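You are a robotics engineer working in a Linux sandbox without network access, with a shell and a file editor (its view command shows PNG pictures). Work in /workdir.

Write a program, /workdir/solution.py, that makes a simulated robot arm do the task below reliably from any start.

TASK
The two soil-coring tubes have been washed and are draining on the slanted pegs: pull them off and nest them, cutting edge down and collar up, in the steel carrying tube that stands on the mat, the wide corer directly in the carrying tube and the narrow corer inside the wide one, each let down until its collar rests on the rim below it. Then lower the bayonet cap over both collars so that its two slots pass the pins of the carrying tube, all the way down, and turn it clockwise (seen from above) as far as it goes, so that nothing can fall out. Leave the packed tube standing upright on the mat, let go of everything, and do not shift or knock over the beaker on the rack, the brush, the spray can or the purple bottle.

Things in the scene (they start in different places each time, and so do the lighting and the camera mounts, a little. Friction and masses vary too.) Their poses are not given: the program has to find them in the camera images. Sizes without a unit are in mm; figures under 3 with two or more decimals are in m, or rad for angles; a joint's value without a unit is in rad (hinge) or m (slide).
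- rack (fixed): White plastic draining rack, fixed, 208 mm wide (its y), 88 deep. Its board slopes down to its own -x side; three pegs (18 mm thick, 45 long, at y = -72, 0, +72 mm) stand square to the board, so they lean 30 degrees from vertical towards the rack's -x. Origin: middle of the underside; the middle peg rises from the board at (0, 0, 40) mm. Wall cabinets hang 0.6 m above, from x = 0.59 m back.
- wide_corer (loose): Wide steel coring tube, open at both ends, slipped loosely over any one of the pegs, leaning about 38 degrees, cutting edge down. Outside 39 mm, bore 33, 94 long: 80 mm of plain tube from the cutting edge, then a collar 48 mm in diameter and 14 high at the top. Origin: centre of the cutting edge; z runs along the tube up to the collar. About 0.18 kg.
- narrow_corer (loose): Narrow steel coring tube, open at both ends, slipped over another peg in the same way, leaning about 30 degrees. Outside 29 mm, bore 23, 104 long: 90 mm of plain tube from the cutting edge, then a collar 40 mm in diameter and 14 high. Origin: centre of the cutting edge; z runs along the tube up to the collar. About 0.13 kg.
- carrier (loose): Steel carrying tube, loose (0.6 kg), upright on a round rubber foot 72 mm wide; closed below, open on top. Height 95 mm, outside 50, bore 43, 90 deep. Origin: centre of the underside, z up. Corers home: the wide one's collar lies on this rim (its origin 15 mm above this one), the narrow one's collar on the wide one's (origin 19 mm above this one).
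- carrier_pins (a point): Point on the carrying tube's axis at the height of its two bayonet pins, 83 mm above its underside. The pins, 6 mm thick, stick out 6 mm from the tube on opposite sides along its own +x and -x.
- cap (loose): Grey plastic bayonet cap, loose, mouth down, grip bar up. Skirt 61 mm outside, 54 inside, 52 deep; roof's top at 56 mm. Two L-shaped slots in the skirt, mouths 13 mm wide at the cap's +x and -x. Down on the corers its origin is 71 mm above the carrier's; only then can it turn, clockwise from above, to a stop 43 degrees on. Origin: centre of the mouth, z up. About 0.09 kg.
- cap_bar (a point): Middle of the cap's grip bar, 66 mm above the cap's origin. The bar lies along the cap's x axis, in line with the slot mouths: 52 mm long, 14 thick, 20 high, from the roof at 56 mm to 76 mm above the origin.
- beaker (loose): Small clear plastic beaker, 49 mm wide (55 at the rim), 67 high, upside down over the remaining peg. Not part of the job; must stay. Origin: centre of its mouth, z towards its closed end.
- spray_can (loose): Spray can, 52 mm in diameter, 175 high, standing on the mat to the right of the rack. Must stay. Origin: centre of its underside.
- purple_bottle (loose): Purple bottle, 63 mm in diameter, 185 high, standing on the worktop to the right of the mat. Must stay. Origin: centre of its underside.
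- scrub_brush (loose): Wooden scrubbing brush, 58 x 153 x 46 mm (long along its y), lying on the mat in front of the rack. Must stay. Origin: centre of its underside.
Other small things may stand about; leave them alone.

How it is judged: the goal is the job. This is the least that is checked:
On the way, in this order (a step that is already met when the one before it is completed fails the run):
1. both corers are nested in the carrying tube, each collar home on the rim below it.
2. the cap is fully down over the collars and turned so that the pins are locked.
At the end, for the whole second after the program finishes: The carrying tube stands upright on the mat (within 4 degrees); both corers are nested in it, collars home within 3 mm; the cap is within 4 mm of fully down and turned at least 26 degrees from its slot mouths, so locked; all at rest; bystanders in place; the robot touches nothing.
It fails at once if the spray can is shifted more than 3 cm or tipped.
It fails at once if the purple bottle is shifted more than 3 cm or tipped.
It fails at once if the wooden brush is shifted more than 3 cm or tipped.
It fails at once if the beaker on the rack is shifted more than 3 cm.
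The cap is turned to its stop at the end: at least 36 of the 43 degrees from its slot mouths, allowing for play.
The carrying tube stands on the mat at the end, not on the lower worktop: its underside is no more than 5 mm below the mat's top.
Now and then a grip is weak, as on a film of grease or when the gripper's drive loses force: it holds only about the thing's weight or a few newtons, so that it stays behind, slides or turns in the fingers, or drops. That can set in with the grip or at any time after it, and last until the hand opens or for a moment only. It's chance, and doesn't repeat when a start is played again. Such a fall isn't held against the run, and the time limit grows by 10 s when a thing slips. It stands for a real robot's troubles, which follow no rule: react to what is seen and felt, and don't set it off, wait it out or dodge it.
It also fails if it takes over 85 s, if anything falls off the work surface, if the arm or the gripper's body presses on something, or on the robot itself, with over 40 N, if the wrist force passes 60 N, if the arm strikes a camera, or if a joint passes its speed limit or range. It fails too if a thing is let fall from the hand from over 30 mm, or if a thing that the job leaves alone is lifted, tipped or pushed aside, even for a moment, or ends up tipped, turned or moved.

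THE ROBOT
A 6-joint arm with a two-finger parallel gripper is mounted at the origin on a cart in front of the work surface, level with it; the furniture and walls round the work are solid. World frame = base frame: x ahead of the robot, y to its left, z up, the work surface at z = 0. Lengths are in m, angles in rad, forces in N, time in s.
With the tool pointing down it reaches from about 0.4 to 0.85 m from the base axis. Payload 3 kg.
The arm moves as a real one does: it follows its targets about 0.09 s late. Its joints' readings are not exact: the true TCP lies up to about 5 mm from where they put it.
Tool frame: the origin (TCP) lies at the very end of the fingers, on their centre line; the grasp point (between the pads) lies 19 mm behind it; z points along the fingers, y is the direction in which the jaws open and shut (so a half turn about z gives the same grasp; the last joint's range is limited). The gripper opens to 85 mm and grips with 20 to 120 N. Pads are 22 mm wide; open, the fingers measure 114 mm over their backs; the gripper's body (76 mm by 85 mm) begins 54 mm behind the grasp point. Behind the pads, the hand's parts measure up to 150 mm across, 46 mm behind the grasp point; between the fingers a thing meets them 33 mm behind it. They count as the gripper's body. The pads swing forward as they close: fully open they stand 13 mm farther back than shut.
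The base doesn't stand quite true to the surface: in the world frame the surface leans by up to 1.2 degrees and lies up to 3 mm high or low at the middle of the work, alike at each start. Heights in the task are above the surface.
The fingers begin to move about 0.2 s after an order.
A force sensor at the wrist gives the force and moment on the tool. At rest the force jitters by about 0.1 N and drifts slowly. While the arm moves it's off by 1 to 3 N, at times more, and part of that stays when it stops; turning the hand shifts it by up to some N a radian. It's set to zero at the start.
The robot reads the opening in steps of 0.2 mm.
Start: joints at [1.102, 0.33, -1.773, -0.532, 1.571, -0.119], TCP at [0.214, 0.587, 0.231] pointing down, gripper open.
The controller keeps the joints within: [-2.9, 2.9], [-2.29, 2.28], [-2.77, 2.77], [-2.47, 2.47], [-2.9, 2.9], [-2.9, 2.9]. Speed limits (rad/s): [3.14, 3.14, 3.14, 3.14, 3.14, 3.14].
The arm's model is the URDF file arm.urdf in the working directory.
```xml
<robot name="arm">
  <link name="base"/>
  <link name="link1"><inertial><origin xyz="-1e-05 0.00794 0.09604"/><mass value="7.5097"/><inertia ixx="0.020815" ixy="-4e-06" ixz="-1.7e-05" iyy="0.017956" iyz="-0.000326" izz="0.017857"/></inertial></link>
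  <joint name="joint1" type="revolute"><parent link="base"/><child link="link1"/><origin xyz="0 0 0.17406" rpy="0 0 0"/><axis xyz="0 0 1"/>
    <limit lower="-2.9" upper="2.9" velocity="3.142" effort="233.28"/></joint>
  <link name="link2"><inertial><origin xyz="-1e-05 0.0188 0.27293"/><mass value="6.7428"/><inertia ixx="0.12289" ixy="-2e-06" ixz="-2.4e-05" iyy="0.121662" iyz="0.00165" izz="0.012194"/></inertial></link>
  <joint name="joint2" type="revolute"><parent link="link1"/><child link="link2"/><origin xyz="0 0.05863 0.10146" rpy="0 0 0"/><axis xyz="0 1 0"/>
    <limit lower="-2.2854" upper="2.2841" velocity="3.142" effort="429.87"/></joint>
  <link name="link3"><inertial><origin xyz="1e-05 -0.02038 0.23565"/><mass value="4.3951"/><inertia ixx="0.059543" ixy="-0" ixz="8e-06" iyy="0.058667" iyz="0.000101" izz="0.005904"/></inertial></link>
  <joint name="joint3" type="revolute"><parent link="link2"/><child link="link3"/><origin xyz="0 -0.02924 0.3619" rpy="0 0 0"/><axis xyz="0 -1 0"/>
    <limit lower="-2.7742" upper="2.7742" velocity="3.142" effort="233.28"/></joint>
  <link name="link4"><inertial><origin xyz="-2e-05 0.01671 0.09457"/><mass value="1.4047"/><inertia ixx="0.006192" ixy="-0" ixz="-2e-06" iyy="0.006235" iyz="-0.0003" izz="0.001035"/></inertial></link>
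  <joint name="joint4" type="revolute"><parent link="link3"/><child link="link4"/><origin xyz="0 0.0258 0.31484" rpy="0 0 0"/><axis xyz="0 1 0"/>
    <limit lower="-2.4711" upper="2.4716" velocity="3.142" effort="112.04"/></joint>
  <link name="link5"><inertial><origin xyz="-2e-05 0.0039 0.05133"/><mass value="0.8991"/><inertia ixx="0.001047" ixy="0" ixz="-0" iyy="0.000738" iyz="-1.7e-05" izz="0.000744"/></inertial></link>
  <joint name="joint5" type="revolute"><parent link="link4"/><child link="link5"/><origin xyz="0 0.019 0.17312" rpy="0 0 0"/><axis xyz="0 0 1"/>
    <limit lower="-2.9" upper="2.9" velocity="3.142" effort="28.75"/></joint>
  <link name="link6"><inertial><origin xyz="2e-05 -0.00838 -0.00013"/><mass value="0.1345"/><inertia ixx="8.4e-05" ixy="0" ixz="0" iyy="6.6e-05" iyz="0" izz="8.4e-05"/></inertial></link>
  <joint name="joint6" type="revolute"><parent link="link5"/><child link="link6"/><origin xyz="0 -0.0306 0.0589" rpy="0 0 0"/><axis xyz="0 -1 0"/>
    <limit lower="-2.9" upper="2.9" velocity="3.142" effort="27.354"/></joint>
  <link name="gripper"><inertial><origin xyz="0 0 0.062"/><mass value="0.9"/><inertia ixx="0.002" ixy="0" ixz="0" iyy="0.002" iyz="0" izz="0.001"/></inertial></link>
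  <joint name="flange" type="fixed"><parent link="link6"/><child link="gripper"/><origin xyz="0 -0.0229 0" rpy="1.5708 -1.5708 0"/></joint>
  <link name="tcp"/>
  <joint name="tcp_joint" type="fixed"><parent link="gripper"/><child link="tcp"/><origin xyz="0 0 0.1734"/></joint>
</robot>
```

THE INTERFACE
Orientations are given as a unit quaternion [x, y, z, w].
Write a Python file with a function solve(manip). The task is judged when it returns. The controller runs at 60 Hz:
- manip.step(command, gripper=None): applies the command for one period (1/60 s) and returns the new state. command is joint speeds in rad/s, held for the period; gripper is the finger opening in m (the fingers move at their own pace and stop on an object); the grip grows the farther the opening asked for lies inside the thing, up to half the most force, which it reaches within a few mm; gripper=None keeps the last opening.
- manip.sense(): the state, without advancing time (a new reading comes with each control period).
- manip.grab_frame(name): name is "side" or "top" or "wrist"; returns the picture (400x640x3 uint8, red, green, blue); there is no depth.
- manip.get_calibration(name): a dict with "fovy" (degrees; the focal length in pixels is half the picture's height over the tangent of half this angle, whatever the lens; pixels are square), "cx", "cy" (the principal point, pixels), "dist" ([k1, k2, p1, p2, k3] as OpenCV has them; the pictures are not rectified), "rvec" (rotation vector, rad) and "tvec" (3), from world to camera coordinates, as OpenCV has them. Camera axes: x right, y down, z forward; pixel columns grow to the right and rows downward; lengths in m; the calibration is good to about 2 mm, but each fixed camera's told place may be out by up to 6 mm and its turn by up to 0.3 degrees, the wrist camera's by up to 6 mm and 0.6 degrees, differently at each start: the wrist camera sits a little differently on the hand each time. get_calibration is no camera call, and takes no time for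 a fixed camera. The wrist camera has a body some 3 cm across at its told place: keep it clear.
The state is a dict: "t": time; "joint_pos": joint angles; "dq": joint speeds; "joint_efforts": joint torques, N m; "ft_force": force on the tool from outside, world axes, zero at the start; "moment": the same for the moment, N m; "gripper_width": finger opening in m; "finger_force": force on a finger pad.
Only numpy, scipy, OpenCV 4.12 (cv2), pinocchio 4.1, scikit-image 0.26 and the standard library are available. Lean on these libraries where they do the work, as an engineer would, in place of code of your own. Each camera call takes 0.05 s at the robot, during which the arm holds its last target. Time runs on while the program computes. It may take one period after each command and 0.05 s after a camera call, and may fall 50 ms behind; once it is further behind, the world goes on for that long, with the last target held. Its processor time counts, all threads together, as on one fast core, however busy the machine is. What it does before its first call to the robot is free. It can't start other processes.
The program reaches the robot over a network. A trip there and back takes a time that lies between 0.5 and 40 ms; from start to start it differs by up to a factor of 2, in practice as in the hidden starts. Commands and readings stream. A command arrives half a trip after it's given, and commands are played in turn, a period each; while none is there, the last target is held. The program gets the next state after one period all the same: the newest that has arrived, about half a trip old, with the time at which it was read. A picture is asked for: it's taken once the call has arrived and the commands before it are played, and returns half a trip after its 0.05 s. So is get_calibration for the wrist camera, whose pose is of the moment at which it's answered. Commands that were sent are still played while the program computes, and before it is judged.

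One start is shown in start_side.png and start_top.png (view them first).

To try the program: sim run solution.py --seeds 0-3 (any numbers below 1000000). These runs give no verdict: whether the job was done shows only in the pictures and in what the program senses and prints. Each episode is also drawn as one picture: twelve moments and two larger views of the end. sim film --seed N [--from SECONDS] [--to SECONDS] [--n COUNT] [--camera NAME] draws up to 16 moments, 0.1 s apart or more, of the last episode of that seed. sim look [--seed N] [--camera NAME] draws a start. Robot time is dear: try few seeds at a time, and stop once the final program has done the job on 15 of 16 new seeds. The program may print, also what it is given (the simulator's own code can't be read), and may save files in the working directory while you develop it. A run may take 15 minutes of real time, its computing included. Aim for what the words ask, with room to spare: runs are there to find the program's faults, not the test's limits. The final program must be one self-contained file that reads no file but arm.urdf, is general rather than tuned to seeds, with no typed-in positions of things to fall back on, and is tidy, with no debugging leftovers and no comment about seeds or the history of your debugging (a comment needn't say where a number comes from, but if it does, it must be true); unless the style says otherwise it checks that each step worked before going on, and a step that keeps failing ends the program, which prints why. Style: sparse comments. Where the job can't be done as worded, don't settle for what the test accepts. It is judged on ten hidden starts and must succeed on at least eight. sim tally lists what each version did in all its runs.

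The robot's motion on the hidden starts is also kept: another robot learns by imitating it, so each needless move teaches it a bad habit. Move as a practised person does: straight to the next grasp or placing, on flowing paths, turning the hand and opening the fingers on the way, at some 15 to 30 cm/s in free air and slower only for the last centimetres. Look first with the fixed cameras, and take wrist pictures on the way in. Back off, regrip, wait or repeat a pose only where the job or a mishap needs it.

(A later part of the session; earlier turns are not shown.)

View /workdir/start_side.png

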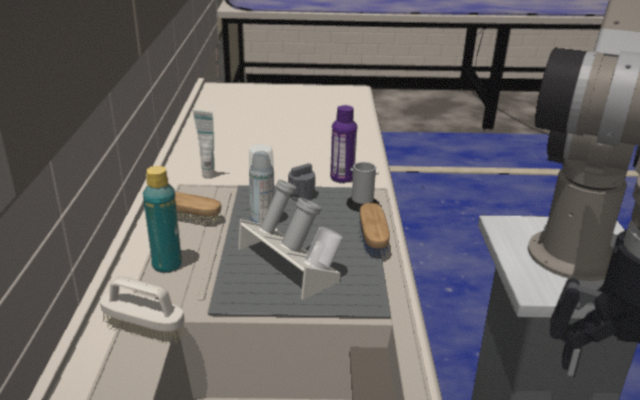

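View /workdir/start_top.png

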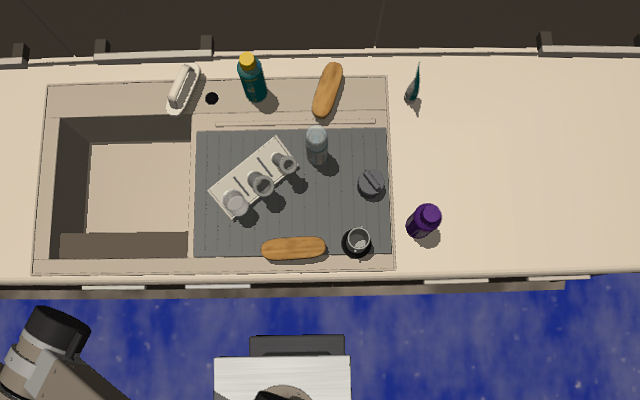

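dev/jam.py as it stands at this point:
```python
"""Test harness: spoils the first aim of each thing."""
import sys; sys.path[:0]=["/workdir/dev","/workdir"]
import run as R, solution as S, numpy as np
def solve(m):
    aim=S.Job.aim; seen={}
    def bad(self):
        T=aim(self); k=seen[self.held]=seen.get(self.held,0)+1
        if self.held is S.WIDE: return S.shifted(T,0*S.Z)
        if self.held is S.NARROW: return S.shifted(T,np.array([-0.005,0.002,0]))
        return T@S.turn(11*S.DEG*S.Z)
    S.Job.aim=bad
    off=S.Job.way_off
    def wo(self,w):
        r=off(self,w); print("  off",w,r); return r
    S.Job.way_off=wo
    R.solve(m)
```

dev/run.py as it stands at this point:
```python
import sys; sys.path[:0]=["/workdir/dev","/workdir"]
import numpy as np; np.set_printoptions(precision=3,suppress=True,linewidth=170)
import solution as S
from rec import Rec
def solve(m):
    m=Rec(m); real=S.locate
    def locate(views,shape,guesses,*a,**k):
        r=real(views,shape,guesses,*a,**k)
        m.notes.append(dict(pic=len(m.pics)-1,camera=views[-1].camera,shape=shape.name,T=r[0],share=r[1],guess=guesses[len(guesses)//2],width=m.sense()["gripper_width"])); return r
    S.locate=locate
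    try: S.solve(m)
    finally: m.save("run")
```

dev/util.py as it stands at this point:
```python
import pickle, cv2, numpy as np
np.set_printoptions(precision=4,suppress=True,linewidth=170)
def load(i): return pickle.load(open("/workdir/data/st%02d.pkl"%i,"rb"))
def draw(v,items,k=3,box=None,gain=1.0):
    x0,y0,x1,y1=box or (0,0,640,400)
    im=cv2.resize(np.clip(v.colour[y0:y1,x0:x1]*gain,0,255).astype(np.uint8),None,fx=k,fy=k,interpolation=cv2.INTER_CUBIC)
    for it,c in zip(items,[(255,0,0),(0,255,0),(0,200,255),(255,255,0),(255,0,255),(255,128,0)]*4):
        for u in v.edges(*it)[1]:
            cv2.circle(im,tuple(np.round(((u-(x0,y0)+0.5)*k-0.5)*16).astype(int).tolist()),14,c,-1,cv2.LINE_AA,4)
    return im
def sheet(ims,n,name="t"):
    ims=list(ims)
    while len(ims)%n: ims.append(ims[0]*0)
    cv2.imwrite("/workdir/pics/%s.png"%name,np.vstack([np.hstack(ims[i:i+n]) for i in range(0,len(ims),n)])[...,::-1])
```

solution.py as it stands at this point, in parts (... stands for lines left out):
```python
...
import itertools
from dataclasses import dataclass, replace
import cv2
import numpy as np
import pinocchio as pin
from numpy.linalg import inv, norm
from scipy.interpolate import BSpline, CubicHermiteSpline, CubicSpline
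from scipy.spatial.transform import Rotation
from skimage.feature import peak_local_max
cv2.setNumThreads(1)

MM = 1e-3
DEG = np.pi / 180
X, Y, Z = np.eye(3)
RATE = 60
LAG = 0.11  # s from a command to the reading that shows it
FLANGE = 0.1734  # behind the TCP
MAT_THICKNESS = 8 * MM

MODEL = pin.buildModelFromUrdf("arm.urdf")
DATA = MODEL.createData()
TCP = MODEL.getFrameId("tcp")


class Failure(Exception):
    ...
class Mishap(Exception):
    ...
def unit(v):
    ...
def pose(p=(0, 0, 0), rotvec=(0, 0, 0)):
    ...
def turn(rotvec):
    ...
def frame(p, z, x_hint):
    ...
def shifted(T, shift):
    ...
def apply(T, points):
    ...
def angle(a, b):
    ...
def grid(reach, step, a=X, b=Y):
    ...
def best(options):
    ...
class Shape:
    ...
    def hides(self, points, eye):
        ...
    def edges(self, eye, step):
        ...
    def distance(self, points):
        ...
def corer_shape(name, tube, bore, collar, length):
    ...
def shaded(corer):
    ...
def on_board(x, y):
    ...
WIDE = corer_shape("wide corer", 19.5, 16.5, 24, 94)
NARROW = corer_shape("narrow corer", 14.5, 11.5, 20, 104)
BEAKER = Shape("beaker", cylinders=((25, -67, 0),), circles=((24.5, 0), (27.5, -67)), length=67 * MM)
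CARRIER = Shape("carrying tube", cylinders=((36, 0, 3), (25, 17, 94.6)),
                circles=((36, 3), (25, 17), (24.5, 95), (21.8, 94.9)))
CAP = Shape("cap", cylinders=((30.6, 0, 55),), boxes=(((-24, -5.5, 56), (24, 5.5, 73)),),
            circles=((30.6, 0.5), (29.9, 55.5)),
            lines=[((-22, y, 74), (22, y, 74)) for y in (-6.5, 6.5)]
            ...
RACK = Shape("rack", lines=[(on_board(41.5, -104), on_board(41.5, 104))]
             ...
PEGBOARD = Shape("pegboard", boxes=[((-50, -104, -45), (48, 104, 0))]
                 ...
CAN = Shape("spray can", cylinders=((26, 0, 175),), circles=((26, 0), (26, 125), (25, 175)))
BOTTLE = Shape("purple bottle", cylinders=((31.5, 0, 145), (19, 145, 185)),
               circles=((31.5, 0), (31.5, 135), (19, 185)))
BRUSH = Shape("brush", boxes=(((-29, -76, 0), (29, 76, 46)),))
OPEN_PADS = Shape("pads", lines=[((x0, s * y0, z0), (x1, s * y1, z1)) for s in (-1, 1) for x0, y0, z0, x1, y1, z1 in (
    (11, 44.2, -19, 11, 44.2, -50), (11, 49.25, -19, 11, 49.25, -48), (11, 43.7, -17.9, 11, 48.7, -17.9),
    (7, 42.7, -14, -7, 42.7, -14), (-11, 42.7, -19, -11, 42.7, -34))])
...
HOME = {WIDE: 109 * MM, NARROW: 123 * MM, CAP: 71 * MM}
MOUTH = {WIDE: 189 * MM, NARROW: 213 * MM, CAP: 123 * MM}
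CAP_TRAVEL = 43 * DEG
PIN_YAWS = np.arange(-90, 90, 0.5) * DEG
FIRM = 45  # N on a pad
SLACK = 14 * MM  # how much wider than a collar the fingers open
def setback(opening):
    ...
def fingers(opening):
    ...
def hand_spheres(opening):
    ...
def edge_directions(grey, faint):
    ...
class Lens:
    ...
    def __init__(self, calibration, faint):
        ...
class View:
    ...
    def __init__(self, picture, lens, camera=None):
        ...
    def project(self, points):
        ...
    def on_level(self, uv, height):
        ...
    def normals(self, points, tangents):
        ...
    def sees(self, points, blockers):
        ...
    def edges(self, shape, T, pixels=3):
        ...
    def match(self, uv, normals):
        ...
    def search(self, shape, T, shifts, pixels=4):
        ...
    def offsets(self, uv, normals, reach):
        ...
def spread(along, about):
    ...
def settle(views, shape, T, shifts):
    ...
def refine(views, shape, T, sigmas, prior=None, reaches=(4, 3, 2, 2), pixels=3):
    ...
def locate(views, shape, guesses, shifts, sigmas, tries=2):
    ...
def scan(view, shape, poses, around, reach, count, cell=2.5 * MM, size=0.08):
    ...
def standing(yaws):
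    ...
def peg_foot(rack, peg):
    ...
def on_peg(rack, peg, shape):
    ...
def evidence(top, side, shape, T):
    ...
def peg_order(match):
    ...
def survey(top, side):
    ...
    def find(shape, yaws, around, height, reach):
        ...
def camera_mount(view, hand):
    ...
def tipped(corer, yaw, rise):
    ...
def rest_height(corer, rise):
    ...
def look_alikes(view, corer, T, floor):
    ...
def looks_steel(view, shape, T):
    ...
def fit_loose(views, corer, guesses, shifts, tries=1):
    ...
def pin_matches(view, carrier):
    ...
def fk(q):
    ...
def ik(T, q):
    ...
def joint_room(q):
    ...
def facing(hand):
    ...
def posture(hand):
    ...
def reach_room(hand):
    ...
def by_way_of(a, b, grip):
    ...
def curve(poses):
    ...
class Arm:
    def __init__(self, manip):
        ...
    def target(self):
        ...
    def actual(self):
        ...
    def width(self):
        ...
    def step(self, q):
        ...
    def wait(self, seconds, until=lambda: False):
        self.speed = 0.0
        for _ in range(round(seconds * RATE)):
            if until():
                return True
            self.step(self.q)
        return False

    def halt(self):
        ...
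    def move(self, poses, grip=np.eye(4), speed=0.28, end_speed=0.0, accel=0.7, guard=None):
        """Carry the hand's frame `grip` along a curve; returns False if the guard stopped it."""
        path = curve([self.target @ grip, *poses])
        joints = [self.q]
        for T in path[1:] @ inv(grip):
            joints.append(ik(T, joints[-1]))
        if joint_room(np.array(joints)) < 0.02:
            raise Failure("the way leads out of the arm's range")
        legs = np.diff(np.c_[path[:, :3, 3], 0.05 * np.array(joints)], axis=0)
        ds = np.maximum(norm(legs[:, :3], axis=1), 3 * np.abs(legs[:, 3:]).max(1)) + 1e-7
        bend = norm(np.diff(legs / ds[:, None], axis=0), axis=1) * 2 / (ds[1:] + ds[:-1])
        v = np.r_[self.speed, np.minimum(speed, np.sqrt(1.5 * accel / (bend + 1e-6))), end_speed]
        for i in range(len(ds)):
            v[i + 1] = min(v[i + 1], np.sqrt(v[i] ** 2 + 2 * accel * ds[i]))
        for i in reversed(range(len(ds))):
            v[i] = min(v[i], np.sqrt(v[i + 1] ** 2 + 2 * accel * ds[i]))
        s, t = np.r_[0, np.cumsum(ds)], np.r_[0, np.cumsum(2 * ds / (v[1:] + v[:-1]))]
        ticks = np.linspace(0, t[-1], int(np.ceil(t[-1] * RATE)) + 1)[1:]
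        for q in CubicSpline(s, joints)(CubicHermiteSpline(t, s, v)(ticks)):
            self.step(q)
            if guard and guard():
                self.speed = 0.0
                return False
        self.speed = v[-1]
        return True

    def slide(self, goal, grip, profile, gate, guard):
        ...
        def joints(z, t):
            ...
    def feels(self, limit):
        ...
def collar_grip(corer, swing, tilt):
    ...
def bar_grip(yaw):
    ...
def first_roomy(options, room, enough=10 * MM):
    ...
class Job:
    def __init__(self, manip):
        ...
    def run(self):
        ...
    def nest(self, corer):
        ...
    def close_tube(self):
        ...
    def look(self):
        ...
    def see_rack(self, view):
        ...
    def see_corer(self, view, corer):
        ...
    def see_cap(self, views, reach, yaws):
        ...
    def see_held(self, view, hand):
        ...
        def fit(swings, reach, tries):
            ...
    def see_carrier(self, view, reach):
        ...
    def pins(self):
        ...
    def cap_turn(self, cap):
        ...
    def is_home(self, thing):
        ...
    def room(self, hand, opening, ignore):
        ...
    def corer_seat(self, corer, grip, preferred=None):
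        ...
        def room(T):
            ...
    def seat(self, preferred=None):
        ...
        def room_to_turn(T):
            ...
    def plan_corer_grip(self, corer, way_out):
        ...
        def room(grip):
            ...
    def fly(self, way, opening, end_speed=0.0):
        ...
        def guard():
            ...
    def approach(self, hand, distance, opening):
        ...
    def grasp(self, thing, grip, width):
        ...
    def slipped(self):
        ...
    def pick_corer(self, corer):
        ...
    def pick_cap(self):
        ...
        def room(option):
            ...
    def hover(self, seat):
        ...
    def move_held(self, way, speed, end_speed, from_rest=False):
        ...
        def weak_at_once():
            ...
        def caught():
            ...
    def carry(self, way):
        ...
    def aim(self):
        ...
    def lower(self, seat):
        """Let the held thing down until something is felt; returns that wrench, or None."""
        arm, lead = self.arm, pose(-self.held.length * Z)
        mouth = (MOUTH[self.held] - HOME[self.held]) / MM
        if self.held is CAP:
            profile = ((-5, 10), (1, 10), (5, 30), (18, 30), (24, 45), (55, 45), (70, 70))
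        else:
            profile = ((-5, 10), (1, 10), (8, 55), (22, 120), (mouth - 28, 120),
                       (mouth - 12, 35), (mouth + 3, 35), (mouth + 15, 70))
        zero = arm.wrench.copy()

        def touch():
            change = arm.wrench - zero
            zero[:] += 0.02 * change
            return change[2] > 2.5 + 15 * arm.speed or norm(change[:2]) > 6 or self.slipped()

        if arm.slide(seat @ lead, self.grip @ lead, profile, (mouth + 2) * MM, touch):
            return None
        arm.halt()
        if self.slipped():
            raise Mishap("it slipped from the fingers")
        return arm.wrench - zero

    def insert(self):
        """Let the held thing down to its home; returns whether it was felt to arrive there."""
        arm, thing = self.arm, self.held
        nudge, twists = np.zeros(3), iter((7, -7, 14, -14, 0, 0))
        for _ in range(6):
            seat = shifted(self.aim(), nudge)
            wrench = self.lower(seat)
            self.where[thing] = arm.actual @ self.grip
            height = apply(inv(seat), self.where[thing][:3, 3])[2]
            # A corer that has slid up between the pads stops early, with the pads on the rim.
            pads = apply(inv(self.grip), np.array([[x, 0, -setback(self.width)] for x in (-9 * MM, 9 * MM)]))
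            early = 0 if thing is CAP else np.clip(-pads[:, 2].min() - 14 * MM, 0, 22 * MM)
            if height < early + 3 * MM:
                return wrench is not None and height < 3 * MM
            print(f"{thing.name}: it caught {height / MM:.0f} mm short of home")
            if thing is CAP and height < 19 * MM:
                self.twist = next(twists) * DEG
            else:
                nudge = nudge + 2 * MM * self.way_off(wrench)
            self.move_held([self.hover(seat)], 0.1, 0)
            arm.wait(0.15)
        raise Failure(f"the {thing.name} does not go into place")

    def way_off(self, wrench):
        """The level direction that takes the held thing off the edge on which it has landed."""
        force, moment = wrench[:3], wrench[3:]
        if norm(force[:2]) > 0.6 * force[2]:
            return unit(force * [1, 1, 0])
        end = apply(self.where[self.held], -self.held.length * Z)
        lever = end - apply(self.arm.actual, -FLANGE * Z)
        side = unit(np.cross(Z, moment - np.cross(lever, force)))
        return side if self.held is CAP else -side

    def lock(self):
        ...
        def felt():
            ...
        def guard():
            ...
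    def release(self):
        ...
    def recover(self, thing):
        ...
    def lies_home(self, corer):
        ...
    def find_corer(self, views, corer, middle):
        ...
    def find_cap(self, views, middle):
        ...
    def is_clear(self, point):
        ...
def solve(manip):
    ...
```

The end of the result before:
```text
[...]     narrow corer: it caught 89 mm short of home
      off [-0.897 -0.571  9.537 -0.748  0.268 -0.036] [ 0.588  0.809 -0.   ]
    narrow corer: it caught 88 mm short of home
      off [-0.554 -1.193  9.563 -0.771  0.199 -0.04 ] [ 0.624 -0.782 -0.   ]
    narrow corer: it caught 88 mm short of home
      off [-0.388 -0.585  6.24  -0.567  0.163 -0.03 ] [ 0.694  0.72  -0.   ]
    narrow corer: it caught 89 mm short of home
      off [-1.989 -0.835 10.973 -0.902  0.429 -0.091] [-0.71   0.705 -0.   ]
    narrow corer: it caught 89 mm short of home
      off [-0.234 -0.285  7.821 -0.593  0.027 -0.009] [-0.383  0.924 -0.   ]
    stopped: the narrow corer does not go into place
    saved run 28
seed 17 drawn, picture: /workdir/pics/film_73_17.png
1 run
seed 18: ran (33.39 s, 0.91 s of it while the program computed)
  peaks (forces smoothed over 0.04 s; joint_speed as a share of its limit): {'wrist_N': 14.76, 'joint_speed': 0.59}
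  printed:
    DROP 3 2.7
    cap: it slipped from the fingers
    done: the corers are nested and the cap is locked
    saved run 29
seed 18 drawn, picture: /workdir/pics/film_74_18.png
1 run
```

```bash
cd /workdir && python - <<'E'
s=open("solution.py").read()
def rep(a,b):
    global s
    assert s.count(a)==1,(s.count(a),a)
    s=s.replace(a,b)
a=s.index("    def way_off"); b=s.index("    def lock")
s=s[:a]+s[b:]
rep("FLANGE = 0.1734  # behind the TCP\n","")
rep('"""Let the held thing down until something is felt; returns that wrench, or None."""','"""Let the held thing down until something is felt; returns whether anything was."""')
rep('''        zero = arm.wrench.copy()

        def touch():
            change = arm.wrench - zero
''','''        zero = arm.wrench[:3].copy()

        def touch():
            change = arm.wrench[:3] - zero
''')
rep("touch):\n            return None\n","touch):\n            return False\n")
rep("        return arm.wrench - zero\n","        return True\n")
rep('''        nudge, twists = np.zeros(3), iter((7, -7, 14, -14, 0, 0))
        for _ in range(6):
            seat = shifted(self.aim(), nudge)
            wrench = self.lower(seat)
''','''        nudge, stride = np.zeros(3), (1.5 if thing is CAP else 3.5) * MM
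        nudges = itertools.cycle([nudge] + [apply(turn(a * DEG * Z), stride * X) for a in (0, 120, 240, 60, 180, 300)])
        twists = itertools.cycle((0, 8, -8, 16, -16, 24, -24))
        for _ in range(8):
            seat = shifted(self.aim(), nudge)
            felt = self.lower(seat)
''')
rep("return wrench is not None and height < 3 * MM","return felt and height < 3 * MM")
rep("nudge = nudge + 2 * MM * self.way_off(wrench)","nudge = next(nudges)")
open("solution.py","w").write(s)
s=open("dev/jam.py").read()
a=s.index("    off="); b=s.index("    R.solve")
open("dev/jam.py","w").write(s[:a]+s[b:])
E
sim run dev/jam.py --seeds 17
```

```text
seed 17: ran (35.78 s, 0.45 s of it while the program computed)
  peaks (forces smoothed over 0.04 s; joint_speed as a share of its limit): {'wrist_N': 20.06, 'joint_speed': 0.59}
  printed:
    wide corer: the grip went weak as it was lifted
    narrow corer: it caught 90 mm short of home
    narrow corer: it caught 88 mm short of home
    cap: it caught 15 mm short of home
    done: the corers are nested and the cap is locked
    saved run 30
seed 17 drawn, picture: /workdir/pics/film_75_17.png
1 run
```

```bash
cd /workdir && awk 'length>120{print FILENAME": "FNR": "length}' solution.py; grep -n "#" solution.py | grep -v -- "-----"; md5sum solution.py; sim run solution.py --seeds 100-103
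```

```text
23:LAG = 0.11  # s from a command to the reading that shows it
191:# Heights of a thing's origin above the carrier's: when it is home, and when it enters the mouth.
196:FIRM = 45  # N on a pad
197:SLACK = 14 * MM  # how much wider than a collar the fingers open
664:            # Joints stick when they reverse; feeding their error back frees them sooner.
883:            # Looking across the pins, the camera sees both stand out from the tube.
981:        # A little steeper than the peg, so that the tube comes away from the side on which it rests.
1020:        # The pads press the thing down as they close; that force goes as soon as it is lifted.
1098:            # A corer that has slid up between the pads stops early, with the pads on the rim.
1131:        # A cap that ran freely past where the stop must be has reached it, felt or not.
c858373f756093e175ddd6f95c719a67  solution.py
seed 100: ran (30.08 s, 0.38 s of it while the program computed)
  peaks (forces smoothed over 0.04 s; joint_speed as a share of its limit): {'wrist_N': 18.04, 'joint_speed': 0.52}
  printed:
    cap: the grip went weak as it was lifted
    done: the corers are nested and the cap is locked
seed 101: ran (27.38 s, 0.41 s of it while the program computed)
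  peaks (forces smoothed over 0.04 s; joint_speed as a share of its limit): {'wrist_N': 18.93, 'joint_speed': 0.59}
  printed:
    done: the corers are nested and the cap is locked
seed 102: ran (26.65 s, 0.37 s of it while the program computed)
  peaks (forces smoothed over 0.04 s; joint_speed as a share of its limit): {'wrist_N': 18.88, 'joint_speed': 0.59}
  printed:
    done: the corers are nested and the cap is locked
seed 103: ran (33.83 s, 0.78 s of it while the program computed)
  peaks (forces smoothed over 0.04 s; joint_speed as a share of its limit): {'wrist_N': 16.13, 'joint_speed': 0.47}
  printed:
    narrow corer: the grip went weak as it was lifted
    cap: it is not where it was expected
    done: the corers are nested and the cap is locked
seed 100 drawn, picture: /workdir/pics/film_79_100.png
seed 101 drawn, picture: /workdir/pics/film_79_101.png
seed 102 drawn, picture: /workdir/pics/film_79_102.png
seed 103 drawn, picture: /workdir/pics/film_79_103.png
4 run
```

View /workdir/pics/film_79_103.png

View /workdir/pics/film_79_101.png

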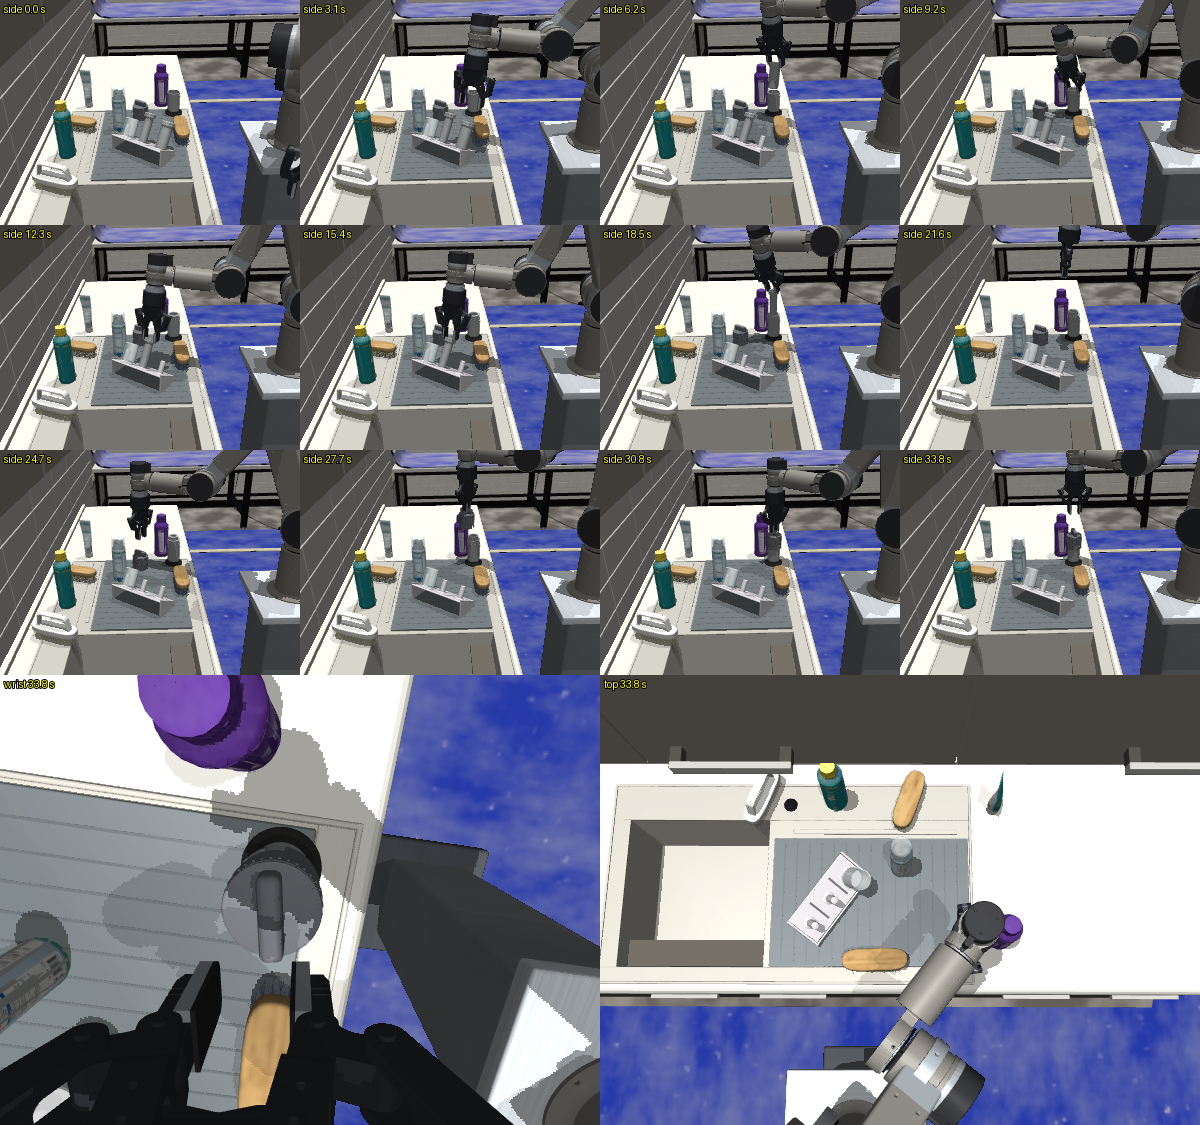

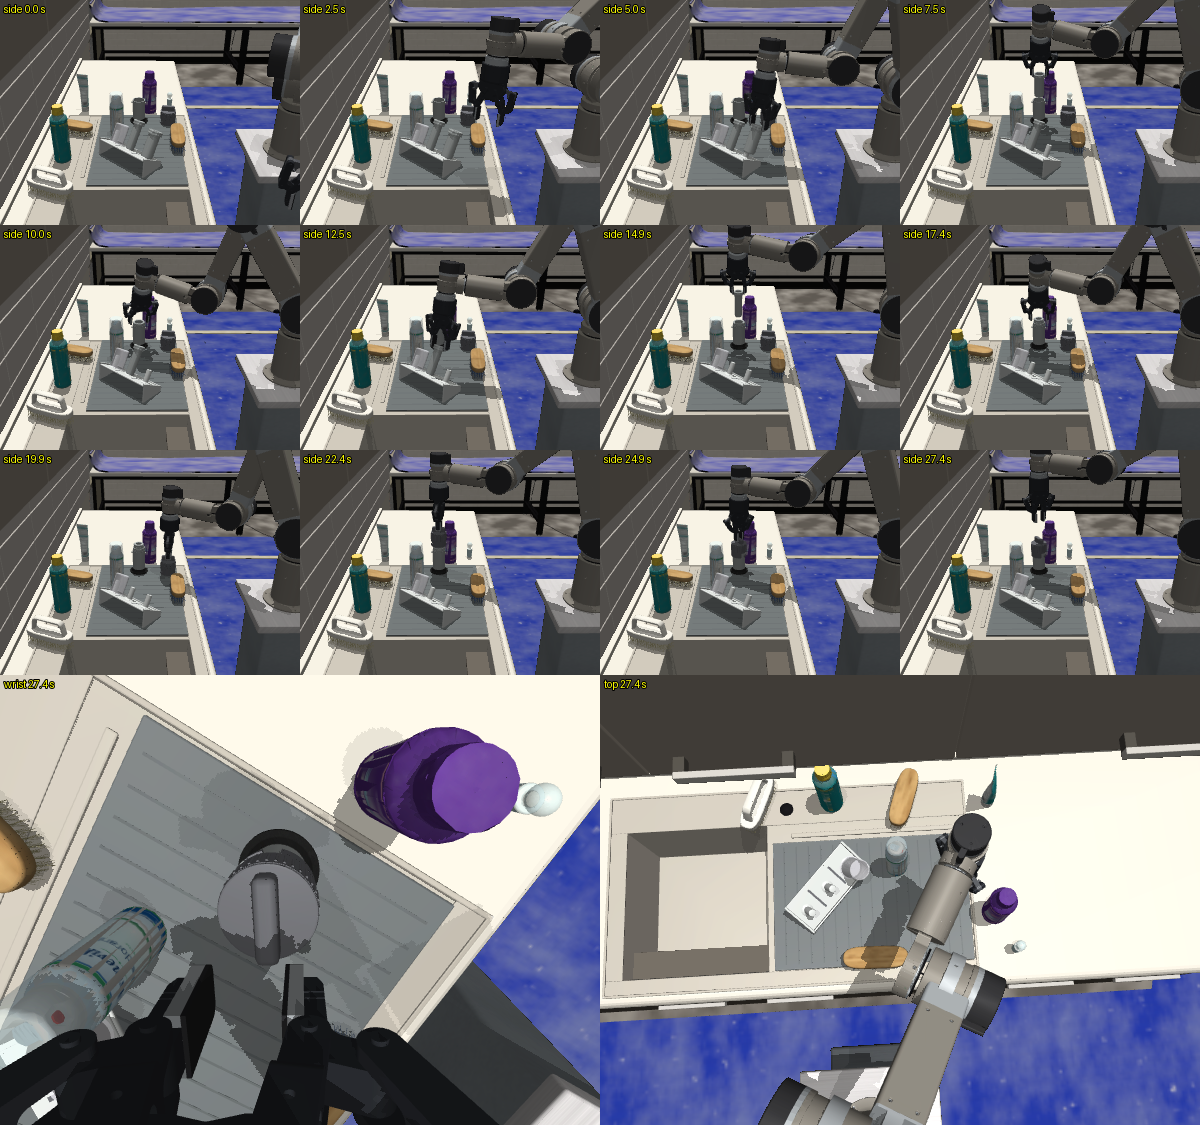

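```bash
cd /workdir && sim run dev/run.py --seeds 103 && cat > dev/cp.py <<'E'
import sys; sys.path[:0]=["/workdir/dev","/workdir"]
from solution import *
from util import *
D=pickle.load(open("data/run%03d.pkl"%int(sys.argv[1]),"rb"))
top,side=(View(D["pics"][k]["pic"],Lens(D["cal"][n],2.5)) for k,n in enumerate(("top","side")))
W,_=survey(top,side); print(W[CAP][:3,3],np.arctan2(W[CAP][1,0],W[CAP][0,0])/DEG)
L=Lens(D["cal"]["wrist"],1.2); ims=[]
for n in D["notes"]:
    if n["shape"]=="cap": print(n["pic"],n["share"],n["guess"][:3,3],n["T"][:3,3],np.arctan2(n["T"][1,0],n["T"][0,0])/DEG)
c=[n for n in D["notes"] if n["shape"]=="cap"][0]
for n in D["notes"]:
    if n["shape"]=="carrying tube": ims.append(draw(View(D["pics"][n["pic"]]["pic"],L,n["camera"]),[(CAP,c["T"]),(CAP,c["guess"])],1.3))
ims=ims[:3]+[cv2.resize(draw(top,[(CAP,W[CAP])],4,(280,150,440,250)),ims[0].shape[1::-1])]
sheet(ims,2)
E
python dev/cp.py 31
```

View /workdir/pics/t.png

```text
seed 103: ran (33.93 s, 0.94 s of it while the program computed)
  peaks (forces smoothed over 0.04 s; joint_speed as a share of its limit): {'wrist_N': 16.14, 'joint_speed': 0.49}
  printed:
    cap: it is not where it was expected
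    cap: the grip went weak as it was lifted
    done: the corers are nested and the cap is locked
    saved run 31
seed 103 drawn, picture: /workdir/pics/film_80_103.png
1 run
[ 0.55   -0.1805  0.008 ] -42.0
6 0.0 [ 0.5459 -0.1952  0.0081] [ 0.5319 -0.2092  0.0081] -58.00643534479521
8 0.25301204819277107 [ 0.4062 -0.2282  0.0974] [ 0.4105 -0.2318  0.0839] 19.901850131700346
8 0.8281938325991189 [ 0.5412 -0.1935  0.0114] [ 0.5412 -0.1933  0.0087] -37.782836421051194
8 0.25877192982456143 [0.4762 0.0765 0.0114] [0.4792 0.0839 0.011 ] 76.02447204722112
8 0.8281938325991189 [ 0.5412 -0.1935  0.0114] [ 0.5412 -0.1933  0.0087] -37.782836421051194
8 0.21301775147928995 [ 0.4562 -0.301   0.0114] [ 0.4561 -0.3091  0.0107] 79.10804546462869
8 0.2610619469026549 [ 0.5462 -0.171   0.0114] [ 0.5469 -0.1797  0.0106] -33.00312530607687
8 0.1836734693877551 [ 0.3912 -0.2635  0.0114] [ 0.3825 -0.2633  0.0115] -90.06749782634925
9 0.8021978021978022 [ 0.5412 -0.1933  0.0087] [ 0.5442 -0.1918  0.0087] -37.74635531099026
10 0.842391304347826 [ 0.5442 -0.1918  0.0087] [ 0.544  -0.1915  0.0088] -37.814196459486624
11 0.8314606741573034 [ 0.4073 -0.2284  0.1642] [ 0.4069 -0.2281  0.1629] -36.25238920992475
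12 0.7428571428571429 [ 0.4089 -0.2286  0.0804] [ 0.408  -0.2282  0.0807] -81.11345331291731
```

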